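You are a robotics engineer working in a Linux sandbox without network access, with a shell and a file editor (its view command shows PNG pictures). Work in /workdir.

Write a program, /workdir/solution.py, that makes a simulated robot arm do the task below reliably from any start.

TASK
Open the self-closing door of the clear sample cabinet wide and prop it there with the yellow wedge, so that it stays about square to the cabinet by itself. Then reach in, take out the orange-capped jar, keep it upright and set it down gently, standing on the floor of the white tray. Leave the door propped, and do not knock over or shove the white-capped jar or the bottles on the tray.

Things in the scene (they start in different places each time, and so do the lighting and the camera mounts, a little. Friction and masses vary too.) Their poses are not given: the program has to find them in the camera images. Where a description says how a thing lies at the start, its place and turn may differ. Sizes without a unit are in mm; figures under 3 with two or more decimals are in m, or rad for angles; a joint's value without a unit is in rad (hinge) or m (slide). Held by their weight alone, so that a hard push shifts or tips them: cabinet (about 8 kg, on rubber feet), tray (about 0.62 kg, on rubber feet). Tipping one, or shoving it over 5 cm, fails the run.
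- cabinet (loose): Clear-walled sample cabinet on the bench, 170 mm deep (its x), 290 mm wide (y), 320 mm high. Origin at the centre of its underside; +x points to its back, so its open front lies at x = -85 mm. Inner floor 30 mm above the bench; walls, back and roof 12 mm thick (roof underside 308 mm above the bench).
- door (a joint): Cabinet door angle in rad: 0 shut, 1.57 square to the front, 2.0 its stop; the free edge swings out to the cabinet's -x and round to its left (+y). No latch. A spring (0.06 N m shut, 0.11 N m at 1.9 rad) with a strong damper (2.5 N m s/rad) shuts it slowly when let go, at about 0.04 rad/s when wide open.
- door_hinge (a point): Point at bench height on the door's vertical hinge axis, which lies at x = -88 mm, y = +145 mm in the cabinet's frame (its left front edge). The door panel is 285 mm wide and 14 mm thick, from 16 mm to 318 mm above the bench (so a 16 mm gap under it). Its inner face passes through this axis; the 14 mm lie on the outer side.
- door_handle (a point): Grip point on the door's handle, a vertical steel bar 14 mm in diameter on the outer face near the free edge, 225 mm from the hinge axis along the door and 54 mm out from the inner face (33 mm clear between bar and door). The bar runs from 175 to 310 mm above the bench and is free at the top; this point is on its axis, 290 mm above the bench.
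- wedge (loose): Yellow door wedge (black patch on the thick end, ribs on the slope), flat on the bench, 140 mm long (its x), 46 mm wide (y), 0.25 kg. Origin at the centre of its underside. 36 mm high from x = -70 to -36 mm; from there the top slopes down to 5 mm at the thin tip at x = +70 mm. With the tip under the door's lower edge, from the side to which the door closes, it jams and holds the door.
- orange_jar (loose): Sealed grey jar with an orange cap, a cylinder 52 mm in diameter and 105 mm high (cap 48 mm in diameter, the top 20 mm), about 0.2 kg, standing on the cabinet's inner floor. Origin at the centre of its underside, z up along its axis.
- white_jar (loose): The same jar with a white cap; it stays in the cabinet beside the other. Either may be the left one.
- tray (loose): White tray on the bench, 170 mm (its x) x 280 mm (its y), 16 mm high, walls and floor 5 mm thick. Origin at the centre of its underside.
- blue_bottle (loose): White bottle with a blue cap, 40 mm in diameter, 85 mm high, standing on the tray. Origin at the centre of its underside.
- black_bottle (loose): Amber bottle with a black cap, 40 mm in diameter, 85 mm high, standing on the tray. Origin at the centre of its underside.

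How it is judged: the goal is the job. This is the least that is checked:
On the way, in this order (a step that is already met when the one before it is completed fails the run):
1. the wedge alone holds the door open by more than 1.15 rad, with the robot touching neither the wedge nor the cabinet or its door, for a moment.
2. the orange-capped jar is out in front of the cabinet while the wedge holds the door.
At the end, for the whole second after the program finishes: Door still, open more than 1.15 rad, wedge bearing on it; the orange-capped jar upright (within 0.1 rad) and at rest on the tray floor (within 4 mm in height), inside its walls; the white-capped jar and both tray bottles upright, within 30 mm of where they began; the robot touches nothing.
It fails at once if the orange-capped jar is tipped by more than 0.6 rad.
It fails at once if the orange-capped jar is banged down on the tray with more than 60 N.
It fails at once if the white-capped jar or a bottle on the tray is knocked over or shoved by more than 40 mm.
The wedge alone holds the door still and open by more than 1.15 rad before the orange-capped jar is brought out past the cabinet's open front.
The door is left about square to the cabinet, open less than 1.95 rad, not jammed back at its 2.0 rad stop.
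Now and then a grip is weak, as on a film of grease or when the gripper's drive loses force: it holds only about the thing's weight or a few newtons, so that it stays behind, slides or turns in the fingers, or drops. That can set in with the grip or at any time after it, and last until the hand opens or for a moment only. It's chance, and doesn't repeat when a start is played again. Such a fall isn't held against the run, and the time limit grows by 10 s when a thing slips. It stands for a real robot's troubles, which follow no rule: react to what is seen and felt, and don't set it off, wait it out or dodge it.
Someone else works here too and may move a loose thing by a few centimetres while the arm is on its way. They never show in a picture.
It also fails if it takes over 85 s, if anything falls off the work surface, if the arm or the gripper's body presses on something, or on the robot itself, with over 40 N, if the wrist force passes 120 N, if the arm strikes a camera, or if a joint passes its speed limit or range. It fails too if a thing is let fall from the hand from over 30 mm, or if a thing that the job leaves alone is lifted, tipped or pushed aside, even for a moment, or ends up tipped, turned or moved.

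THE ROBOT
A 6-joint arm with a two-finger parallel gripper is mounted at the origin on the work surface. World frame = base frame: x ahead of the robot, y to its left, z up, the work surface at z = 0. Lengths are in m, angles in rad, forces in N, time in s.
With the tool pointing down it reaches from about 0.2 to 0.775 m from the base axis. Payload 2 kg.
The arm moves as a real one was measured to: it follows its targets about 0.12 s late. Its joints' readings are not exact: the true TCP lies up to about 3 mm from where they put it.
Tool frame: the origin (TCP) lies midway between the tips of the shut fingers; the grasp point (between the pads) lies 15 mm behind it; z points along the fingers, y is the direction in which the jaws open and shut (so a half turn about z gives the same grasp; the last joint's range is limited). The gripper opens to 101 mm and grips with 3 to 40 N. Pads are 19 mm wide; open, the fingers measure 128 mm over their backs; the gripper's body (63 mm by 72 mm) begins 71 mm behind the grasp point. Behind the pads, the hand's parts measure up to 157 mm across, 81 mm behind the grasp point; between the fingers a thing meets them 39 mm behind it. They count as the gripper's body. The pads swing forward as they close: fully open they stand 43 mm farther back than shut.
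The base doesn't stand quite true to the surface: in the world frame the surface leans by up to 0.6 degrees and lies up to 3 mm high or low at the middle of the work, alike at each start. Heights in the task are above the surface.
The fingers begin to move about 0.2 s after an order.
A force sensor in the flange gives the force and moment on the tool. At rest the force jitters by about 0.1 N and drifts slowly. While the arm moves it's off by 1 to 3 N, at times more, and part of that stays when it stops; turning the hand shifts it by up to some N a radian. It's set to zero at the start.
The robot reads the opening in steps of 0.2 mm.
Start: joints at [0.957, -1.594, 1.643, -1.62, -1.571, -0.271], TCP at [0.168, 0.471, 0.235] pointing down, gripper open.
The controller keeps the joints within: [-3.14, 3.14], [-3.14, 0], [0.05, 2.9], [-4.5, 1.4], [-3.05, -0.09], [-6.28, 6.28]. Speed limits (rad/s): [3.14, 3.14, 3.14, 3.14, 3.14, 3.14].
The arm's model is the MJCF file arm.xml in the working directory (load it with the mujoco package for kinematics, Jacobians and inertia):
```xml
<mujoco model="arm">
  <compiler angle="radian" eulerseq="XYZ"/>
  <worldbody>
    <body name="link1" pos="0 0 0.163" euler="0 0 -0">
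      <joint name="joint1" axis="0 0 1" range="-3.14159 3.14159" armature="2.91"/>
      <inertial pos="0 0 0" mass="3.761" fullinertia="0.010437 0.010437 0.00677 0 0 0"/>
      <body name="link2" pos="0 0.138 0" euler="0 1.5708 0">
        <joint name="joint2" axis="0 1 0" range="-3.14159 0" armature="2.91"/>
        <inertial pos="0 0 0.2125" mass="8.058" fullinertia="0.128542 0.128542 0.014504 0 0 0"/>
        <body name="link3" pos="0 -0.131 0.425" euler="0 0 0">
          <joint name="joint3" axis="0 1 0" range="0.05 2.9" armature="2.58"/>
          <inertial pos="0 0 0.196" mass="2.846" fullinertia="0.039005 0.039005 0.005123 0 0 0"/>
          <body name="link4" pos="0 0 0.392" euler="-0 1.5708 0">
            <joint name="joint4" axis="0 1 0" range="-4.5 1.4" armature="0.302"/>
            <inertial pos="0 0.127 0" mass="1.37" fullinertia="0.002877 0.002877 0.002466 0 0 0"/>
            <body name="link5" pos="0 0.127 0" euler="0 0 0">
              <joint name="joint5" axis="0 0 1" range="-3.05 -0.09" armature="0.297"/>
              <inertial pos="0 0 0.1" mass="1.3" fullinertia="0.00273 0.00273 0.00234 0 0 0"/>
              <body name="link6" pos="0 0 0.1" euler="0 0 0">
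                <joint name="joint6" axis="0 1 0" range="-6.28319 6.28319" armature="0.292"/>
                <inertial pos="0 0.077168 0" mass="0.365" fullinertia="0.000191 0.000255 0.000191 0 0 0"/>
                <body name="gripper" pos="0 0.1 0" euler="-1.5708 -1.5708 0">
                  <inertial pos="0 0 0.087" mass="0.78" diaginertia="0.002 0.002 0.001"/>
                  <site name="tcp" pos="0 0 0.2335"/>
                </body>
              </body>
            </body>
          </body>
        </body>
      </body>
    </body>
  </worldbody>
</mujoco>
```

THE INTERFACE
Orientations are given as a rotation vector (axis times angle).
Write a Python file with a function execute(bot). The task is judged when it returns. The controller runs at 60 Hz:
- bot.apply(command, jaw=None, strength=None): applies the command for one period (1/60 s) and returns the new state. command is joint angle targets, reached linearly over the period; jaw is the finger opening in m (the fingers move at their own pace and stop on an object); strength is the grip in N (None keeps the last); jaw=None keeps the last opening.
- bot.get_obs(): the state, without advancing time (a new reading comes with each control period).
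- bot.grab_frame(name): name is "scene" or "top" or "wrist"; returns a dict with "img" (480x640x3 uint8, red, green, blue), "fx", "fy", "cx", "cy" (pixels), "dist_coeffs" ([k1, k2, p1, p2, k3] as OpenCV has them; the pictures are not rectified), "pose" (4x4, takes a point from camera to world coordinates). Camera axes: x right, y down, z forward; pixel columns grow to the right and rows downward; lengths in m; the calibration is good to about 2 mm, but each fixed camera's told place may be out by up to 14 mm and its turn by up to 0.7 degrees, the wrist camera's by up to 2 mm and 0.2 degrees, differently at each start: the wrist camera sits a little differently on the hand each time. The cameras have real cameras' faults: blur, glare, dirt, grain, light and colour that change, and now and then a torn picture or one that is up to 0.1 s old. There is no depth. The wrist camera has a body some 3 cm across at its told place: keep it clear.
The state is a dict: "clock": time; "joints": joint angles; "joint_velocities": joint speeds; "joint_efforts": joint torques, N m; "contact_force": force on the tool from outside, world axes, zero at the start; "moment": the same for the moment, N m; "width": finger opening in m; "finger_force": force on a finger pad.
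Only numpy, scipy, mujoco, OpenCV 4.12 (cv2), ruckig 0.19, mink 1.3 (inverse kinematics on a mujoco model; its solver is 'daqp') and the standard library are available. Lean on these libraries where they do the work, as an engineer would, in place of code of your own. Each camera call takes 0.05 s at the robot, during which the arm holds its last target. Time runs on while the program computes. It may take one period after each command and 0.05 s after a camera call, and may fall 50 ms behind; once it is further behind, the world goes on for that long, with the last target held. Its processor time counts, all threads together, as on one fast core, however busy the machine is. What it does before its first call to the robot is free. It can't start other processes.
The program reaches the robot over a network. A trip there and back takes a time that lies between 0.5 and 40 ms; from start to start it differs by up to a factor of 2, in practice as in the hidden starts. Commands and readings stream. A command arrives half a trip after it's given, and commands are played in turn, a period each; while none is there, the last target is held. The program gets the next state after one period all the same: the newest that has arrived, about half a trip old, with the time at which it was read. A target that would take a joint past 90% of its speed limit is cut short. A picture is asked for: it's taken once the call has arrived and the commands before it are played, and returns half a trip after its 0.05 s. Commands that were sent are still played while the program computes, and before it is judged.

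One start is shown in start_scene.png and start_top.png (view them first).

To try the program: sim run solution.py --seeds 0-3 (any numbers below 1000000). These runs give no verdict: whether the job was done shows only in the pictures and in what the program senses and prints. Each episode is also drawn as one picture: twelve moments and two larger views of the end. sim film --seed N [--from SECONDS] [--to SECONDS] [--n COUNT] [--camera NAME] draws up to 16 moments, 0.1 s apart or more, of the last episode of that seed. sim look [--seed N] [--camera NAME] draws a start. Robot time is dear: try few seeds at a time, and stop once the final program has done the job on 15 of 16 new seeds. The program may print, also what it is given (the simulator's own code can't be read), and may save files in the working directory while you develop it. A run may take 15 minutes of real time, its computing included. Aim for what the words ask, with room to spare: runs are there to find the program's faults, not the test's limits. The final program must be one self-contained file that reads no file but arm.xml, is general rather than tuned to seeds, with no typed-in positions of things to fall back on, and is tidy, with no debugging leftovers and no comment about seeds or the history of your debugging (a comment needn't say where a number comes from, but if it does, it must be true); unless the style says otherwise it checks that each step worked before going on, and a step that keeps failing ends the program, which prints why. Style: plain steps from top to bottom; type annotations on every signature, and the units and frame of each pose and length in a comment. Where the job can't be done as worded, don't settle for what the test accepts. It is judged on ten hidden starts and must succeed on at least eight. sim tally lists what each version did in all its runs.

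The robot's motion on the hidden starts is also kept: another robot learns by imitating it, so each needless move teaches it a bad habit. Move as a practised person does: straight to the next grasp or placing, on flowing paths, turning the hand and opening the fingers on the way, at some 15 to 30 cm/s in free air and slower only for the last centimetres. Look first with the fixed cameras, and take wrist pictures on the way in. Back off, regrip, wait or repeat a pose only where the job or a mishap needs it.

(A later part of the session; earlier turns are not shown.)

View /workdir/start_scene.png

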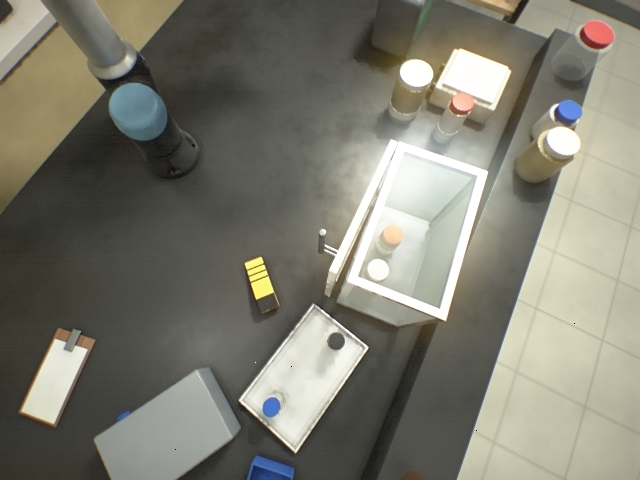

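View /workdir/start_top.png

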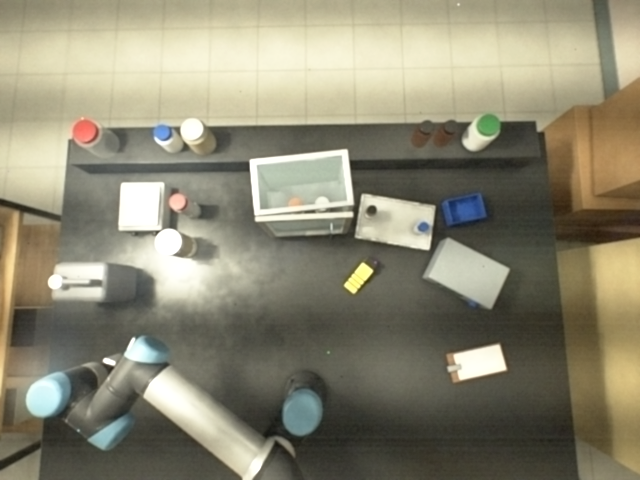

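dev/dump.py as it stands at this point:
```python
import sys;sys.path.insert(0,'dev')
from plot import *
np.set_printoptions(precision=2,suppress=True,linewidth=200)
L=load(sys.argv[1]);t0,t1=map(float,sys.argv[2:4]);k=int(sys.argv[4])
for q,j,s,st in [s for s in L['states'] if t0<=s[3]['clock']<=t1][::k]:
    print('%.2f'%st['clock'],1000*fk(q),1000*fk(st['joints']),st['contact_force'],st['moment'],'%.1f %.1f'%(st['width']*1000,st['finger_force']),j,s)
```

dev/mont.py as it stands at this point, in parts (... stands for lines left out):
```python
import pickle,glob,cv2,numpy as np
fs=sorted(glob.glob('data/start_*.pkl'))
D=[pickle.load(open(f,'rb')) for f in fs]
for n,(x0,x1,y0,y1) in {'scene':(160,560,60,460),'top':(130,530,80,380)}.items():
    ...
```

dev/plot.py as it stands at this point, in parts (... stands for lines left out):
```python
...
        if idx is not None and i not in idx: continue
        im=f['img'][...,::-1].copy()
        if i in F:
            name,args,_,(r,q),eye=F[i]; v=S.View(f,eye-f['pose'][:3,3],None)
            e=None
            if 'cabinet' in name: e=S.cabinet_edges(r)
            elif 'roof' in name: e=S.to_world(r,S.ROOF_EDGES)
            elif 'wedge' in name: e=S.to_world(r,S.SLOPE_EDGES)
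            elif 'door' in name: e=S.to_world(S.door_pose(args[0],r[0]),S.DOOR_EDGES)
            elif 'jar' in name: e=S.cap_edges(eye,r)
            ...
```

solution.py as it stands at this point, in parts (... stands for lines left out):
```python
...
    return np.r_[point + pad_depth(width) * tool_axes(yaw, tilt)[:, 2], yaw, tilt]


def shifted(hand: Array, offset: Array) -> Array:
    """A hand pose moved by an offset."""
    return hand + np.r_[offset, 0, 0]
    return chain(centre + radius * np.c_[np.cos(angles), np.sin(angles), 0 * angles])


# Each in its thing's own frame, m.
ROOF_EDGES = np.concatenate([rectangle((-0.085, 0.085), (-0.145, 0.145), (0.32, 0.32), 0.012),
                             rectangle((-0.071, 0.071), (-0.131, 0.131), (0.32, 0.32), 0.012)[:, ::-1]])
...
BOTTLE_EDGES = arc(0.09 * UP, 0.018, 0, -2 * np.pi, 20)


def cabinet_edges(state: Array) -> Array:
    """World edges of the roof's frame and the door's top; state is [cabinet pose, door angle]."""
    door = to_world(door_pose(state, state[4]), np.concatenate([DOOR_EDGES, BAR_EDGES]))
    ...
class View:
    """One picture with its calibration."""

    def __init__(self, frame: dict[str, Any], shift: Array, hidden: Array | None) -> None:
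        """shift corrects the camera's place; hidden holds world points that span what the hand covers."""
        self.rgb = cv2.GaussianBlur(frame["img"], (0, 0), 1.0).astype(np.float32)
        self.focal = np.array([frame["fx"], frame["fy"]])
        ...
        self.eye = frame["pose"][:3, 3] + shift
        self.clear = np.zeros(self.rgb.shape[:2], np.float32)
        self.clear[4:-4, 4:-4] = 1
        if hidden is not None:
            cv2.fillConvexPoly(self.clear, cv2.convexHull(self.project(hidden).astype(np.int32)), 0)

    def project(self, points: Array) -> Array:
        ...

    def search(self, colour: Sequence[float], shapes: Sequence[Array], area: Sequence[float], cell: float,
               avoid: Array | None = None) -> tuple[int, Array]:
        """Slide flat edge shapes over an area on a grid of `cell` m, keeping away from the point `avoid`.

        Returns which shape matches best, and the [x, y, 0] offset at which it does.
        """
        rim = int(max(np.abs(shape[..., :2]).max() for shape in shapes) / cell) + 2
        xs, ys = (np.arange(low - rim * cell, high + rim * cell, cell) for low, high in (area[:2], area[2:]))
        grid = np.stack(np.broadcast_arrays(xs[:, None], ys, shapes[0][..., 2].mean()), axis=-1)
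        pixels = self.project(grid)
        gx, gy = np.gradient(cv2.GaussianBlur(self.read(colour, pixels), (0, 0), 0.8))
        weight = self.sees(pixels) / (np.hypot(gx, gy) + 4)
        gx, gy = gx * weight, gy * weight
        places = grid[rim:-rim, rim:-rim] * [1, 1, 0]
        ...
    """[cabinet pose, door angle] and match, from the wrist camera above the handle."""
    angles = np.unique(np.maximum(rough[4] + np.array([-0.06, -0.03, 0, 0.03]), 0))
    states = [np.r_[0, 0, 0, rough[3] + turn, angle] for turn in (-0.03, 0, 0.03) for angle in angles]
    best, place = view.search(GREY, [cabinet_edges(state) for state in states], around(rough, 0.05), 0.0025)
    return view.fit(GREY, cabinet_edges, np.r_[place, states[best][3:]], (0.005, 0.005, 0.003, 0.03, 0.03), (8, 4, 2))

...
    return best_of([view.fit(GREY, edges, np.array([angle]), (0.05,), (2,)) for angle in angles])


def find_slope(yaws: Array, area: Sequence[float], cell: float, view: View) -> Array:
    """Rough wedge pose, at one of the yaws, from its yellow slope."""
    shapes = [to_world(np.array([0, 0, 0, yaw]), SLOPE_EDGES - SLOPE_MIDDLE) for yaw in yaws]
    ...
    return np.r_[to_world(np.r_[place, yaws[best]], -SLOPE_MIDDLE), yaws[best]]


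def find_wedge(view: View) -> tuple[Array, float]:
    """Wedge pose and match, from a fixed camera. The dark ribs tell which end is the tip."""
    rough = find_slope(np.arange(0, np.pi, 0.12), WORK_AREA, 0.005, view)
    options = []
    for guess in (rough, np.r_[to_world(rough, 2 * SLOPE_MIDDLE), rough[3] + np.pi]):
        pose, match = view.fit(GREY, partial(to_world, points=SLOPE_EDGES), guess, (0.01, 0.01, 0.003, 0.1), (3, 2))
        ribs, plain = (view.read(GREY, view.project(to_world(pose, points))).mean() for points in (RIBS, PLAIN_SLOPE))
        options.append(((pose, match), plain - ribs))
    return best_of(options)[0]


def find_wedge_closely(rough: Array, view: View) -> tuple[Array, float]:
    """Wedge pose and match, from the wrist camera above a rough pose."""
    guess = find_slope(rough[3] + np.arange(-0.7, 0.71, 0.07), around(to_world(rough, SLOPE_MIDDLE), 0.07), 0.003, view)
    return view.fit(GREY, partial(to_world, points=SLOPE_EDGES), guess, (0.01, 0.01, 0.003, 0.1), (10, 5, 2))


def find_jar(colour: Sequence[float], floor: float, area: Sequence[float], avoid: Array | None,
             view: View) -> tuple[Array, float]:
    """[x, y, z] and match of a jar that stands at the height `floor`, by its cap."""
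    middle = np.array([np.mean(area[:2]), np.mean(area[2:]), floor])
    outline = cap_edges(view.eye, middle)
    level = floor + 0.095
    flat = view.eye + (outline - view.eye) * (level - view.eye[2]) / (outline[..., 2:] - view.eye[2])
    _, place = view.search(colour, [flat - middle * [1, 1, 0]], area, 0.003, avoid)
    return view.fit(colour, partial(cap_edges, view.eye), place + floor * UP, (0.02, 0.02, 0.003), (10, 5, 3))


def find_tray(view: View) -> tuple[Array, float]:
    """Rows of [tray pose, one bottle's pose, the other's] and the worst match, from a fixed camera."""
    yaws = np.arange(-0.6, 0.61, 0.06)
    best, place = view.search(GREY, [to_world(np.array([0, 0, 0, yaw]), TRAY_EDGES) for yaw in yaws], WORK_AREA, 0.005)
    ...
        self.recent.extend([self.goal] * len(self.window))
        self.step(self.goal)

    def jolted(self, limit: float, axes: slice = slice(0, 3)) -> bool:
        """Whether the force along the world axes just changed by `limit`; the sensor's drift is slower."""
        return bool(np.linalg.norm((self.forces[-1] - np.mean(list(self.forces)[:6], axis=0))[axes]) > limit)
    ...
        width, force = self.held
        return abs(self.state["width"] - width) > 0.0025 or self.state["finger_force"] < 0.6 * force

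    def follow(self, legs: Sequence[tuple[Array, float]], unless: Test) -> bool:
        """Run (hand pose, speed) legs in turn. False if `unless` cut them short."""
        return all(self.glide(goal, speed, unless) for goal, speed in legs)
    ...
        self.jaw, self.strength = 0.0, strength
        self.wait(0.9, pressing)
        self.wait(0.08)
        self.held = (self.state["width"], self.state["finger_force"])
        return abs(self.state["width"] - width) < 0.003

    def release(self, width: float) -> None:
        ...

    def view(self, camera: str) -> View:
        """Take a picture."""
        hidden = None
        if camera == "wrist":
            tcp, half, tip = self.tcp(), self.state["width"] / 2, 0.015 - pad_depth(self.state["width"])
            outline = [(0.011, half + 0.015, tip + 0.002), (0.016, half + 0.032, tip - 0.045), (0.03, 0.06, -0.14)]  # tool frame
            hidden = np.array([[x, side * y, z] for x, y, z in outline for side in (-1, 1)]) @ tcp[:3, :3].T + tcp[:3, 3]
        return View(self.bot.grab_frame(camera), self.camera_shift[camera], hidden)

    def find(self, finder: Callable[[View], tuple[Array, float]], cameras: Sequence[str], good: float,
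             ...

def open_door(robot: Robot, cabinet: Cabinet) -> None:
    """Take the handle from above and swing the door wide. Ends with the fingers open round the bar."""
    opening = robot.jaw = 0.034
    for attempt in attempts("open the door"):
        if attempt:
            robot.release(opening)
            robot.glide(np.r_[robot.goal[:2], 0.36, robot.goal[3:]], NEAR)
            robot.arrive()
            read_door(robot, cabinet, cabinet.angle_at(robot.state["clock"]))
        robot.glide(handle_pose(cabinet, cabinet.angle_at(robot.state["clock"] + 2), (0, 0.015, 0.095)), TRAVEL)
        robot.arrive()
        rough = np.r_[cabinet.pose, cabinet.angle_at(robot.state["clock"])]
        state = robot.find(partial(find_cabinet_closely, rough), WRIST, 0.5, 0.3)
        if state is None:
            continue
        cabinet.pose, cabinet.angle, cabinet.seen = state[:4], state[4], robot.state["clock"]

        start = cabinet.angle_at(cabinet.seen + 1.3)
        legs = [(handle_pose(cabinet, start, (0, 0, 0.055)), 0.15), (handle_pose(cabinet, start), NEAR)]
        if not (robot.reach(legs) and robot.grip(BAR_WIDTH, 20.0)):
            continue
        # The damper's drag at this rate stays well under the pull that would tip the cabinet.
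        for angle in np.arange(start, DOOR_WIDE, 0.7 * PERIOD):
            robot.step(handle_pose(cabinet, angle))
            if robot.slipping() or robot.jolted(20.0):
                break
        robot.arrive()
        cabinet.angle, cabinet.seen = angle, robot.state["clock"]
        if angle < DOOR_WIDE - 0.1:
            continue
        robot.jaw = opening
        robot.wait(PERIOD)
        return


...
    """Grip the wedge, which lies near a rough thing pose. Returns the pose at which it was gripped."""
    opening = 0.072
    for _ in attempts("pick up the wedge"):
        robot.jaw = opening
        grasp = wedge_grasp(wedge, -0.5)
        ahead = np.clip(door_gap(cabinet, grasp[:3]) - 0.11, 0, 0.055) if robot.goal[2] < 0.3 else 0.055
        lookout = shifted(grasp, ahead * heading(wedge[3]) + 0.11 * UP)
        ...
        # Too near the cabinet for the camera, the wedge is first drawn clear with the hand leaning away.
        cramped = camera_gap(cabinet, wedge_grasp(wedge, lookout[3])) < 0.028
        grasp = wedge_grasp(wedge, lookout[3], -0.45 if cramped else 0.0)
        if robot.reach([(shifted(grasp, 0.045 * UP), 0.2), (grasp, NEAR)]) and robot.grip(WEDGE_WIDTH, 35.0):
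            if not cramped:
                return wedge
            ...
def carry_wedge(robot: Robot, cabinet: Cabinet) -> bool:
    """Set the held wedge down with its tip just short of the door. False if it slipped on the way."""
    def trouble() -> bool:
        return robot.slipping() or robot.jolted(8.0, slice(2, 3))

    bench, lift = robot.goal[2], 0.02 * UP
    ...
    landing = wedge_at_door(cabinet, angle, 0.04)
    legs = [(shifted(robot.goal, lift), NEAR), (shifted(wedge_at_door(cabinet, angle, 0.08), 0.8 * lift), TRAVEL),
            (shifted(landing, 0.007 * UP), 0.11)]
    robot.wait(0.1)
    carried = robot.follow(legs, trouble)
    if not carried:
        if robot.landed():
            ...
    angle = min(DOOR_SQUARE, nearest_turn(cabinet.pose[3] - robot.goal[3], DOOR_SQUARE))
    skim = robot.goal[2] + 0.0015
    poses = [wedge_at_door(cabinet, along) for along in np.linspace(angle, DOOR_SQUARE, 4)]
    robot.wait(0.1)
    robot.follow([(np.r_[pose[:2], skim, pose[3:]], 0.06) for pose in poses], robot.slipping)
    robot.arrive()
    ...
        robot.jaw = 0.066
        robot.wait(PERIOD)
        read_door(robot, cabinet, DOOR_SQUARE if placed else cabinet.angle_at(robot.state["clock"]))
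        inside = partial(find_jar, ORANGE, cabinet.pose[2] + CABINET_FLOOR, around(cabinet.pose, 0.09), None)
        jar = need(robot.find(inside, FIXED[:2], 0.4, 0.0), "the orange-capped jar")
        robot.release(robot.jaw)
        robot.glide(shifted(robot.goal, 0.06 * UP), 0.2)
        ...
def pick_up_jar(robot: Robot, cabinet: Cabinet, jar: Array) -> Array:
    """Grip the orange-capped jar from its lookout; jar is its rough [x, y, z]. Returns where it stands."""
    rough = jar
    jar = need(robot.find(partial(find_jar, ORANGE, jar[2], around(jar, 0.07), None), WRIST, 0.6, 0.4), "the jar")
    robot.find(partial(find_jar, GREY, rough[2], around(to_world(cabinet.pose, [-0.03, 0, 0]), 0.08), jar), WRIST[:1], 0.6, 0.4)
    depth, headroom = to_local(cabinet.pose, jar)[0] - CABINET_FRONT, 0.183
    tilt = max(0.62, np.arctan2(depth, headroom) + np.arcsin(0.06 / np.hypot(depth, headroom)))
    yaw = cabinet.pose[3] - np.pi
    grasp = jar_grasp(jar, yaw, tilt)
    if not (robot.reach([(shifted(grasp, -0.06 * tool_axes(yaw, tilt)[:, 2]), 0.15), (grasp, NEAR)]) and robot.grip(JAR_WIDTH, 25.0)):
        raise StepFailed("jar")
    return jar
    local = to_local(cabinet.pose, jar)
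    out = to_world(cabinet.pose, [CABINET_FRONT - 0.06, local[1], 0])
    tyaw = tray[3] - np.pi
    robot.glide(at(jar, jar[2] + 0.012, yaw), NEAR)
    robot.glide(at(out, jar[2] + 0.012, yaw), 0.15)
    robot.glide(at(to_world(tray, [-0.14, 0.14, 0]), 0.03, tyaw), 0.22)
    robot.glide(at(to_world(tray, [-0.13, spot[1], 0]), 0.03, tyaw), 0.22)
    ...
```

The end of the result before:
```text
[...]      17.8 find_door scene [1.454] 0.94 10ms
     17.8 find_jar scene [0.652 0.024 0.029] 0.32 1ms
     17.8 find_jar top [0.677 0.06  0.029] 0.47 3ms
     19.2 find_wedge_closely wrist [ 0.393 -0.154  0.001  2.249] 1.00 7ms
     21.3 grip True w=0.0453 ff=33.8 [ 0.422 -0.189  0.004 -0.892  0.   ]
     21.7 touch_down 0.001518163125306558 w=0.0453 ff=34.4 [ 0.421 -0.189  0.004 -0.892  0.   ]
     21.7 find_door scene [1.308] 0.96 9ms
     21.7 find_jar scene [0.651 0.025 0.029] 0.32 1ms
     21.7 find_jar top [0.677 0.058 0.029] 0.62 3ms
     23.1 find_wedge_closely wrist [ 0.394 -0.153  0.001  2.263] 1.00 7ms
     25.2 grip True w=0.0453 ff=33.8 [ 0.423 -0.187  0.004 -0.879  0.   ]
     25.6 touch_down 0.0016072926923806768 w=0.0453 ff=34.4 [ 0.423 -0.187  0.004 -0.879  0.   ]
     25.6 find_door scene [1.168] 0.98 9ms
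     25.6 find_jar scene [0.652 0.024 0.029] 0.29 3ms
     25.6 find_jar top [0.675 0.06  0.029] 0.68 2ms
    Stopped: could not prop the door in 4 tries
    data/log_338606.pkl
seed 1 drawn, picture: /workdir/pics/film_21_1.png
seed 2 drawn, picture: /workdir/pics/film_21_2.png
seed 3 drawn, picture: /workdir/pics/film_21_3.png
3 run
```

```bash
cd /workdir; python - <<'E'
import sys;sys.path.insert(0,'dev')
from plot import *
L=load(329536);frames(L,[0,1,2],'pics/a.png')
L=load(349138);frames(L,[1,14,8],'pics/b.png');plot(L,12,22)
L=load(338606);frames(L,[1,7,8],'pics/c.png')
cv2.imwrite('pics/f.png',np.vstack([cv2.imread(f'pics/{k}.png') for k in 'abc']))
E
python dev/dump.py 338606 13.45 14.2 1;python dev/dump.py 338606 17.25 18 2
```

View /workdir/pics/f.png

View /workdir/pics/p.png

```text
13.46 [ 419.15 -191.95    3.38] [ 419.15 -191.95    3.38] [-0.83 -3.34 -1.13] [-0.05 -0.   -0.01] 57.4 0.0 0.0 35.0
13.47 [ 419.15 -191.95    3.38] [ 419.15 -191.95    3.38] [-1.25 -3.52 -1.1 ] [-0.06 -0.   -0.01] 55.4 0.0 0.0 35.0
13.49 [ 419.15 -191.95    3.38] [ 419.16 -191.94    3.38] [-1.01 -3.27 -0.95] [-0.05  0.01 -0.02] 53.3 0.0 0.0 35.0
13.51 [ 419.15 -191.95    3.38] [ 419.15 -191.94    3.38] [-1.03 -3.4  -0.97] [-0.05 -0.02 -0.01] 51.0 0.0 0.0 35.0
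13.53 [ 419.15 -191.95    3.38] [ 419.14 -191.96    3.39] [-5.62 -7.7   1.03] [-1.16  1.29  0.  ] 49.1 1.3 0.0 35.0
13.54 [ 419.15 -191.95    3.38] [ 419.12 -192.08    3.43] [-0.83 -3.46 -0.65] [-0.15 -0.   -0.02] 46.9 0.2 0.0 35.0
13.56 [ 419.15 -191.95    3.38] [ 419.17 -192.07    3.46] [-7.2   2.03 22.77] [1.53 2.03 0.01] 45.6 25.7 0.0 35.0
13.57 [ 419.15 -191.95    3.38] [ 419.38 -192.2     3.7 ] [-1.2  -2.62  4.5 ] [ 0.03  0.27 -0.02] 45.3 34.0 0.0 35.0
13.59 [ 419.15 -191.95    3.38] [ 419.38 -192.2     3.7 ] [-1.34 -3.21  2.14] [-0.02  0.31 -0.03] 45.3 33.8 0.0 35.0
13.61 [ 419.15 -191.95    3.38] [ 419.37 -192.19    3.69] [-1.06 -2.92  4.21] [ 0.01  0.23 -0.02] 45.3 33.9 0.0 35.0
13.62 [ 419.15 -191.95    3.38] [ 419.38 -192.19    3.7 ] [-1.03 -3.15  4.04] [-0.01  0.26 -0.01] 45.3 33.9 0.0 35.0
13.64 [ 419.15 -191.95    3.38] [ 419.38 -192.19    3.69] [-0.84 -2.81  4.26] [-0.02  0.24 -0.02] 45.3 33.9 0.0 35.0
13.66 [ 419.15 -191.95    3.38] [ 419.37 -192.19    3.69] [-1.09 -2.84  4.06] [-0.    0.26 -0.03] 45.3 33.9 0.0 35.0
13.68 [ 419.15 -191.95    3.38] [ 419.38 -192.19    3.7 ] [-0.97 -3.1   3.88] [-0.01  0.25 -0.02] 45.3 33.9 0.0 35.0
13.69 [ 419.15 -191.95    3.38] [ 419.37 -192.19    3.7 ] [-1.12 -3.07  4.14] [-0.01  0.27 -0.03] 45.3 33.9 0.0 35.0
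13.71 [ 419.15 -191.95    3.38] [ 419.37 -192.19    3.69] [-1.03 -3.16  3.92] [-0.    0.26 -0.02] 45.3 33.9 0.0 35.0
13.72 [ 419.15 -191.95    3.38] [ 419.38 -192.19    3.7 ] [-1.13 -2.78  4.09] [-0.01  0.25 -0.02] 45.3 33.9 0.0 35.0
13.74 [ 419.15 -191.95    3.38] [ 419.33 -192.19    3.67] [-0.14 -3.29  1.3 ] [-0.06 -0.18 -0.08] 45.3 33.6 0.0 35.0
13.76 [ 419.15 -191.95    3.38] [ 419.33 -192.17    3.64] [-1.33 -4.06 -0.63] [-0.25  0.03 -0.  ] 45.6 23.2 0.0 35.0
13.78 [ 419.15 -191.95    3.39] [ 419.29 -192.12    3.58] [-0.66 -4.23 -0.71] [-0.27 -0.09 -0.02] 45.8 13.4 0.0 35.0
13.79 [ 419.29 -192.12    3.58] [ 419.27 -192.09    3.55] [-0.49 -4.01 -0.05] [-0.29 -0.1  -0.02] 45.8 9.6 0.0 35.0
13.81 [ 419.29 -192.12    3.58] [ 419.25 -192.08    3.51] [-0.77 -3.92 -0.13] [-0.2  -0.09 -0.02] 45.9 8.0 0.0 35.0
13.82 [ 419.25 -192.08    3.51] [ 419.25 -192.07    3.5 ] [-0.51 -3.95 -0.26] [-0.2  -0.06 -0.01] 45.9 7.2 0.0 35.0
13.84 [ 419.25 -192.08    3.51] [ 419.24 -192.08    3.5 ] [-0.55 -3.59 -0.73] [-0.2  -0.06 -0.02] 45.9 6.9 0.066 35.0
14.03 [ 419.25 -192.08    3.51] [ 419.23 -192.09    3.5 ] [-1.06 -3.47 -0.76] [-0.11  0.04 -0.01] 45.9 6.4 0.066 35.0
14.05 [ 419.25 -192.08    3.51] [ 419.23 -192.09    3.5 ] [-0.95 -3.22 -0.48] [-0.04  0.02 -0.02] 47.0 0.0 0.066 35.0
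14.07 [ 419.25 -192.08    3.51] [ 419.24 -192.08    3.51] [-1.07 -3.01 -0.48] [-0.04  0.02 -0.02] 49.0 0.0 0.066 35.0
14.08 [ 419.25 -192.08    3.51] [ 419.24 -192.08    3.5 ] [-1.08 -3.   -0.58] [-0.03  0.04 -0.01] 50.9 0.0 0.066 35.0
14.10 [ 419.25 -192.08    3.51] [ 419.25 -192.08    3.52] [-1.19 -3.04 -0.27] [-0.03  0.02 -0.02] 53.0 0.0 0.066 35.0
14.12 [ 419.25 -192.08    3.51] [ 419.26 -192.08    3.51] [-0.85 -2.87 -0.39] [-0.04  0.02 -0.02] 55.2 0.0 0.066 35.0
14.13 [ 419.25 -192.08    3.51] [ 419.25 -192.07    3.5 ] [-1.02 -3.08 -0.53] [-0.03  0.03 -0.02] 57.3 0.0 0.066 35.0
14.15 [ 419.25 -192.08    3.51] [ 419.26 -192.07    3.52] [-0.99 -3.08 -0.47] [-0.03  0.02 -0.01] 59.4 0.0 0.066 35.0
14.17 [ 419.25 -192.08    3.52] [ 419.25 -192.07    3.51] [-1.09 -3.04 -0.46] [-0.04  0.01 -0.03] 61.4 0.0 0.066 35.0
14.18 [ 419.25 -192.08    3.53] [ 419.24 -192.08    3.51] [-1.39 -3.08 -0.28] [-0.03  0.02 -0.02] 63.5 0.0 0.066 35.0
14.20 [ 419.25 -192.08    3.56] [ 419.25 -192.08    3.51] [-1.02 -2.92 -0.77] [-0.04  0.   -0.02] 65.3 0.0 0.066 35.0
17.25 [ 420.58 -190.65    3.71] [ 420.56 -190.68    3.72] [-6.43 -8.44  0.72] [-1.25  1.28 -0.01] 49.1 1.1 0.0 35.0
17.28 [ 420.58 -190.65    3.71] [ 420.6  -190.76    3.79] [-6.75  1.61 23.19] [1.5  2.03 0.01] 45.6 25.6 0.0 35.0
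17.32 [ 420.58 -190.65    3.71] [ 420.81 -190.9     4.03] [-1.61 -2.85  3.33] [-0.02  0.32 -0.04] 45.3 33.7 0.0 35.0
17.35 [ 420.58 -190.65    3.71] [ 420.8  -190.9     4.03] [-1.37 -2.85  5.08] [-0.02  0.28 -0.02] 45.3 33.8 0.0 35.0
17.38 [ 420.58 -190.65    3.71] [ 420.8  -190.9     4.03] [-1.69 -2.96  5.1 ] [-0.02  0.27 -0.03] 45.3 33.8 0.0 35.0
17.42 [ 420.58 -190.65    3.71] [ 420.79 -190.89    4.02] [-1.39 -2.84  5.18] [-0.    0.28 -0.03] 45.3 33.8 0.0 35.0
17.45 [ 420.58 -190.65    3.71] [ 420.8  -190.89    4.03] [-1.45 -2.9   5.06] [-0.    0.27 -0.03] 45.3 33.8 0.0 35.0
17.48 [ 420.58 -190.65    3.71] [ 420.8  -190.89    4.03] [-1.66 -3.07  5.23] [-0.02  0.27 -0.02] 45.3 33.8 0.0 35.0
17.52 [ 420.58 -190.65    3.73] [ 420.8  -190.89    4.03] [-1.47 -2.72  5.03] [-0.01  0.26 -0.01] 45.3 33.8 0.0 35.0
17.55 [ 420.58 -190.65    3.81] [ 420.8  -190.89    4.03] [-1.53 -3.05  4.85] [-0.02  0.25 -0.03] 45.3 33.9 0.0 35.0
17.58 [ 420.58 -190.65    4.  ] [ 420.8  -190.89    4.03] [-1.34 -3.17  4.23] [-0.08  0.16 -0.03] 45.3 33.9 0.0 35.0
17.62 [ 420.58 -190.65    4.4 ] [ 420.79 -190.89    4.05] [-0.58 -3.75  2.21] [-0.28 -0.1  -0.03] 45.3 33.6 0.0 35.0
17.65 [ 420.58 -190.65    5.05] [ 420.73 -190.84    4.08] [-0.26 -3.91 -0.48] [-0.24 -0.11 -0.02] 45.3 33.5 0.0 35.0
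17.68 [ 420.58 -190.65    6.03] [ 420.6  -190.7     4.15] [-0.78 -3.08 -2.55] [-0.08 -0.   -0.01] 45.3 34.2 0.0 35.0
17.72 [ 420.52 -190.62    4.24] [ 420.44 -190.55    4.37] [-1.03 -2.84 -3.53] [-0.08 -0.01 -0.02] 45.3 34.4 0.0 35.0
17.75 [ 420.4  -190.51    4.59] [ 420.4 -190.5    4.8] [-0.87 -3.09 -2.52] [-0.06  0.04 -0.03] 45.3 34.4 0.0 35.0
17.96 [ 420.4  -190.51    4.59] [ 420.24 -190.39    4.42] [-0.55 -3.   -3.34] [-0.09 -0.04 -0.02] 45.3 34.4 0.066 35.0
17.99 [ 420.4  -190.51    4.59] [ 420.26 -190.4     4.43] [-0.44 -2.74 -0.41] [-0.04  0.   -0.01] 48.3 0.0 0.066 35.0
```

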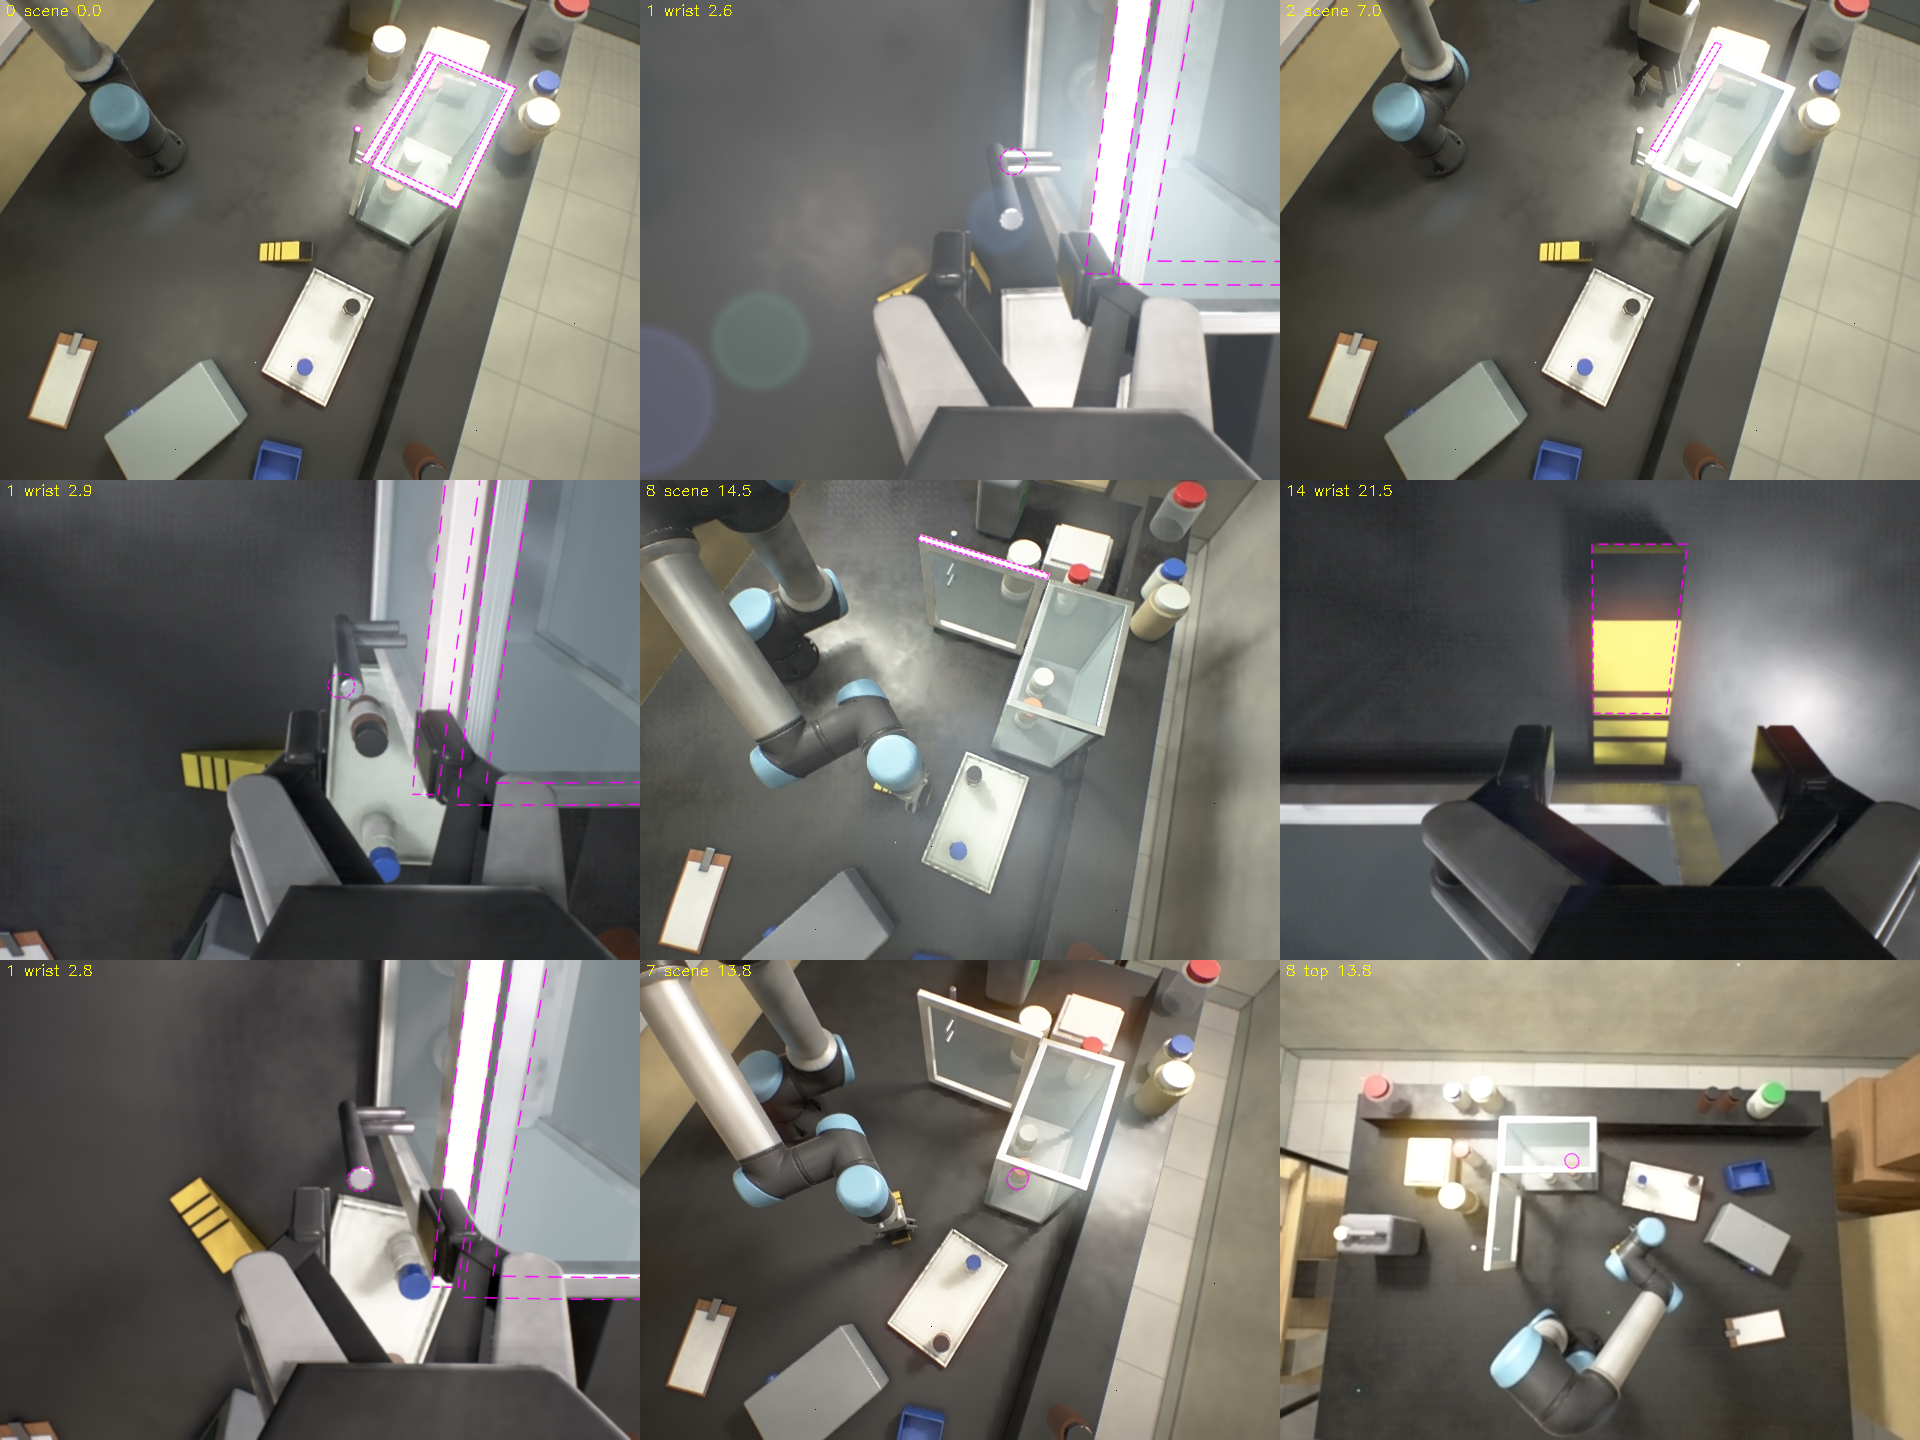

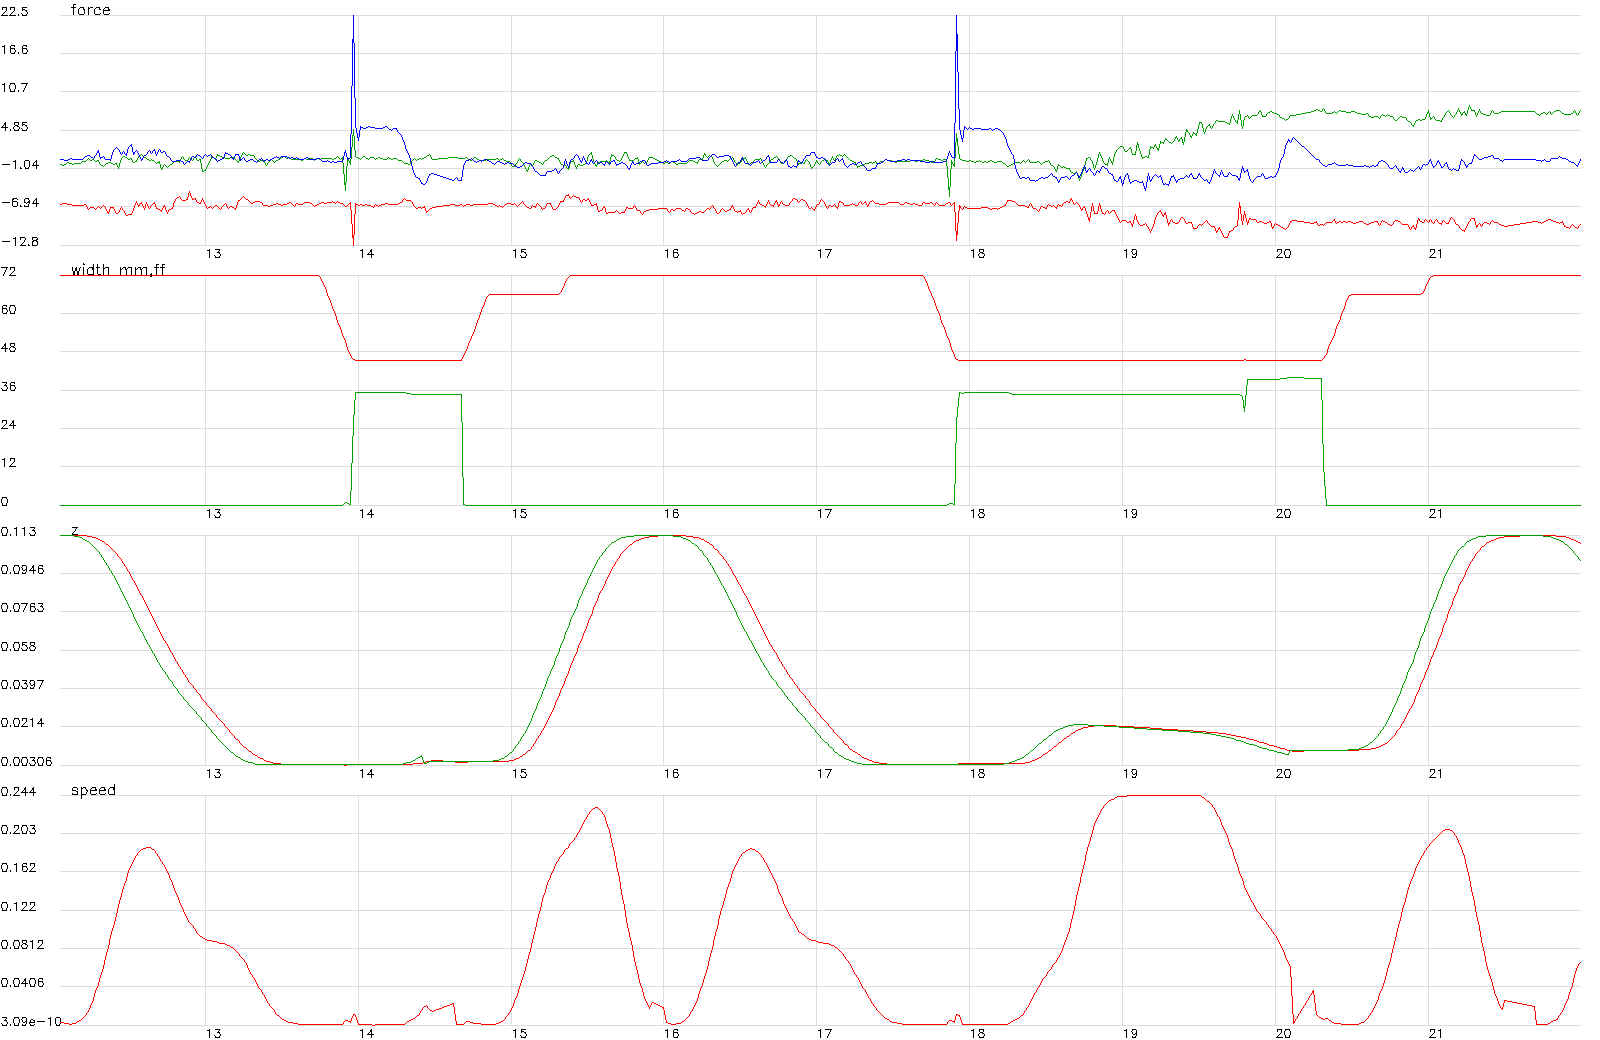

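```bash
cd /workdir; cat > dev/ed.py <<'E'
s=open('solution.py').read()
def between(a,b,new):
    global s
    i=s.index(a); j=s.index(b,i); s=s[:i]+new+s[j:]
def rep(a,b):
    global s
    assert a in s,a
    s=s.replace(a,b)
def save(): open('solution.py','w').write(s)
E
cat > dev/edit2.py <<'E'
exec(open('dev/ed.py').read())
between('# Each in its thing','def cabinet_edges','''def slope(start: float, end: float) -> Array:
    """Edges round the stretch of the wedge's slope between two x values of its frame."""
    return rectangle((start, end), (-0.023, 0.023), np.interp((start, end), (-0.036, 0.070), (0.036, 0.005)), 0.008)


# Each in its thing's own frame, m.
ROOF_EDGES = np.concatenate([rectangle((-0.085, 0.085), (-0.145, 0.145), (0.32, 0.32), 0.010),
                             rectangle((-0.071, 0.071), (-0.131, 0.131), (0.32, 0.32), 0.016)[:, ::-1]])
DOOR_EDGES = rectangle((-0.014, 0.0), (-0.285, 0.0), (0.318, 0.318), 0.010)
BAR_EDGES = arc(np.r_[HANDLE[:2], 0.310], BAR_WIDTH / 2, 0, 2 * np.pi, 16)
SLOPE_EDGES = slope(-0.036, 0.070)
RIBBED_EDGES = np.concatenate([slope(-0.036, 0.010), slope(0.014, 0.028), slope(0.032, 0.046), slope(0.050, 0.070)])
SLOPE_MIDDLE = np.array([0.017, 0.0, 0.0])
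RIBS = np.array([[[x, y, 0.0255 - 0.2925 * x] for y in (-0.012, 0, 0.012)] for x in (0.012, 0.030, 0.048)])
PLAIN_SLOPE = RIBS + [-0.027, 0, 0.008]
TRAY_EDGES = rectangle((-0.085, 0.085), (-0.14, 0.14), (0.016, 0.016), 0.012)
BOTTLE_EDGES = arc(0.09 * UP, 0.018, 0, -2 * np.pi, 20)


''')
rep('''hidden: Array | None) -> None:
        """shift corrects the camera's place; hidden holds world points that span what the hand covers."""''','''hidden: Sequence[Array]) -> None:
        """shift corrects the camera's place; each array of world points in `hidden` spans a part of the hand."""''')
rep('''        if hidden is not None:
            cv2.fillConvexPoly(self.clear, cv2.convexHull(self.project(hidden).astype(np.int32)), 0)''','''        for part in hidden:
            cv2.fillConvexPoly(self.clear, cv2.convexHull(self.project(part).astype(np.int32)), 0)''')
rep('"""Slide flat edge shapes over','"""Slide edge shapes over')
rep('''        rim = int(max(''','''        level = shapes[0][..., 2].mean()
        eye = self.eye - [np.mean(area[:2]), np.mean(area[2:]), 0]
        shapes = [eye + (shape - eye) * (level - eye[2]) / (shape[..., 2:] - eye[2]) for shape in shapes]
        rim = int(max(''')
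rep("ys, shapes[0][..., 2].mean())","ys, level)")
rep("(np.hypot(gx, gy) + 4)","(np.hypot(gx, gy) + 6)")
between('def find_slope(','def find_tray(','''def find_wedge(view: View) -> tuple[Array, float]:
    """Wedge pose and match, from a fixed camera. The dark ribs tell which end is the tip."""
    yaws = np.arange(0, np.pi, 0.12)
    shapes = [to_world(np.array([0, 0, 0, yaw]), (SLOPE_EDGES - SLOPE_MIDDLE) * [1, 1, 0] + 0.02 * UP) for yaw in yaws]
    best, place = view.search(YELLOW, shapes, WORK_AREA, 0.005)
    options = []
    for yaw in (yaws[best], yaws[best] + np.pi):
        guess = np.r_[to_world(np.r_[place, yaw], -SLOPE_MIDDLE), yaw]
        pose, match = view.fit(GREY, partial(to_world, points=SLOPE_EDGES), guess, (0.01, 0.01, 0.003, 0.1), (3, 2))
        ribs, plain = (view.read(GREY, view.project(to_world(pose, points))).mean() for points in (RIBS, PLAIN_SLOPE))
        options.append(((pose, match), plain - ribs))
    return best_of(options)[0]


def find_wedge_closely(rough: Array, view: View) -> tuple[Array, float]:
    """Wedge pose and match, from the wrist camera above a rough pose."""
    yaws = rough[3] + np.arange(-0.64, 0.65, 0.08)
    shapes = [to_world(np.array([0, 0, 0, yaw]), RIBBED_EDGES) for yaw in yaws]
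    best, place = view.search(YELLOW, shapes, around(rough, 0.07), 0.002)
    guess = np.r_[place, yaws[best]]
    return view.fit(GREY, partial(to_world, points=RIBBED_EDGES), guess, (0.01, 0.01, 0.003, 0.1), (8, 4, 2))


def find_jar(colour: Sequence[float], rough: Array, avoid: Array | None, view: View) -> tuple[Array, float]:
    """[x, y, z] and match of a jar that stands within 0.1 m of `rough` and as high, by its cap."""
    _, place = view.search(colour, [cap_edges(view.eye, rough) - rough * [1, 1, 0]], around(rough, 0.1), 0.003, avoid)
    return view.fit(colour, partial(cap_edges, view.eye), place + rough[2] * UP, (0.02, 0.02, 0.003), (10, 5, 3))


''')
between('    def jolted(','    def follow(','''    def jolt(self) -> Array:
        """How the force on the tool changed in the last quarter second; the sensor's drift is slower."""
        return self.forces[-1] - np.mean(list(self.forces)[:6], axis=0)

    def bumped(self) -> bool:
        """Whether the hand just ran into something."""
        return bool(np.linalg.norm(self.jolt()) > 10)

    def landed(self) -> bool:
        """Whether the held thing just met a surface."""
        return bool(self.jolt()[2] > 4.5)

    def slipping(self) -> bool:
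        """Whether the fingers have lost the force or the opening with which they gripped."""
        width, force = self.held
        return abs(self.state["width"] - width) > 0.0025 or self.state["finger_force"] < 0.6 * force

''')
rep('''        self.held = (self.state["width"], self.state["finger_force"])
''','''        self.held = (self.state["width"], strength)
        self.forces.extend([self.forces[-1]] * len(self.forces))
''')
between('        hidden = None\n','        return View(','''        hidden = []
        if camera == "wrist":
            tcp = self.tcp()
            hidden = [part @ tcp[:3, :3].T + tcp[:3, 3] for part in hand_parts(self.state["width"])]
''')
rep('def shifted(','''def hand_parts(width: float) -> list[Array]:
    """Tool-frame points round each fingertip and link, and round the hand's body, at an opening."""
    half, tip = width / 2, 0.015 - pad_depth(width)
    fingertip = [(half - 0.002, tip + 0.002), (half + 0.015, tip + 0.002), (half - 0.002, tip - 0.035), (half + 0.015, tip - 0.035)]
    link = [*fingertip[2:], (half + 0.031, tip - 0.044), (half + 0.031, tip - 0.062), (0.035, -0.11), (0.0, -0.088)]
    body = [(-0.025, -0.094), (0.025, -0.094), (-0.04, -0.14), (0.04, -0.14)]
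    parts = [(fingertip, 0.011, 1), (fingertip, 0.011, -1), (link, 0.013, 1), (link, 0.013, -1), (body, 0.02, 1)]
    return [np.array([[x, side * y, z] for y, z in outline for x in (-thick, thick)]) for outline, thick, side in parts]


def shifted(''')
rep('''    opening = robot.jaw = 0.034
''','''    opening = 0.034
''')
rep("(0, 0.015, 0.095)","(0, -0.005, 0.095)")
rep('''        start = cabinet.angle_at(cabinet.seen + 1.3)
''','''        robot.jaw = opening
        start = cabinet.angle_at(cabinet.seen + 1.3)
''')
rep('''            robot.arrive()
            read_door(robot, cabinet, cabinet.angle_at(robot.state["clock"]))''','''            robot.arrive()
            robot.jaw = 0.1
            read_door(robot, cabinet, cabinet.angle_at(robot.state["clock"]))''')
rep("around(rough, 0.05), 0.0025","around(rough, 0.045), 0.002")
rep("if robot.slipping() or robot.jolted(20.0):",'if abs(robot.state["width"] - BAR_WIDTH) > 0.008 or np.linalg.norm(robot.jolt()) > 20:')
rep("robot.jolted(8.0, slice(2, 3))","robot.jolt()[2] > 8")
rep("    robot.wait(0.1)\n    carried","    carried")
rep("        if robot.reach([(shifted(grasp, 0.045 * UP), 0.2), (grasp, NEAR)]) and robot.grip(","        if robot.reach([(shifted(grasp, 0.045 * UP), 0.2), (grasp, NEAR)]) and robot.find(partial(find_wedge_closely, wedge), WRIST[:1], 0, 0) is not None and robot.grip(")
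rep('''        inside = partial(find_jar, ORANGE, cabinet.pose[2] + CABINET_FLOOR, around(cabinet.pose, 0.09), None)
        jar = need(robot.find(inside, FIXED[:2], 0.4, 0.0), "the orange-capped jar")''','''        inside = partial(find_jar, ORANGE, to_world(cabinet.pose, [-0.03, 0, CABINET_FLOOR]), None)
        jar = need(robot.find(inside, FIXED[:1], 0.4, 0.0), "the orange-capped jar")''')
rep("ORANGE, jar[2], around(jar, 0.07), None","ORANGE, jar, None")
rep("GREY, rough[2], around(to_world(cabinet.pose, [-0.03, 0, 0]), 0.08), jar","GREY, to_world(cabinet.pose, [-0.03, 0, CABINET_FLOOR]), jar")
rep("(grasp, NEAR)]) and robot.grip(JAR","(grasp, NEAR)]) and robot.find(partial(find_jar, ORANGE, jar, None), WRIST[:1], 0, 0) is not None and robot.grip(JAR")
rep("jar[2] + 0.012","jar[2] + 0.018")
rep("0.183","0.178")
save()
E
python dev/edit2.py; sed -i "s/eye-f\['pose'\]\[:3,3\],None)/eye-f['pose'][:3,3],[])/; s/elif 'wedge' in name: e=S.to_world(r,S.SLOPE_EDGES)/elif 'wedge' in name: e=S.to_world(r,S.RIBBED_EDGES)/" dev/plot.py
python - <<'E'
import sys;sys.path.insert(0,'dev')
from plot import *
def wview(fr):
    n,t,f,o=fr
    d.qpos[:]=o['joints'];mujoco.mj_kinematics(m,d)
    return S.View(f,np.zeros(3),[p@d.site_xmat[0].reshape(3,3).T+d.site_xpos[0] for p in S.hand_parts(o['width'])] if n=='wrist' else [])
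ims=[]
D=pickle.load(open(sorted(glob.glob('data/start_*'))[0],'rb'))
L=load(349138)
for fr in (('wrist',0,D['wrist'],D['obs']),L['frames'][1],L['frames'][14]):
    v=wview(fr);im=fr[2]['img'][...,::-1].copy();im[v.clear==0,1]=200;ims.append(im)
print(S.find_wedge_closely(np.array([.405,.08,0,1.8]),v))
cv2.imwrite('pics/f.png',np.hstack(ims))
E
```

View /workdir/pics/f.png

```text
(array([ 4.03441628e-01,  9.47653509e-02, -6.34017472e-04,  1.81754811e+00]), np.float64(1.0))
```

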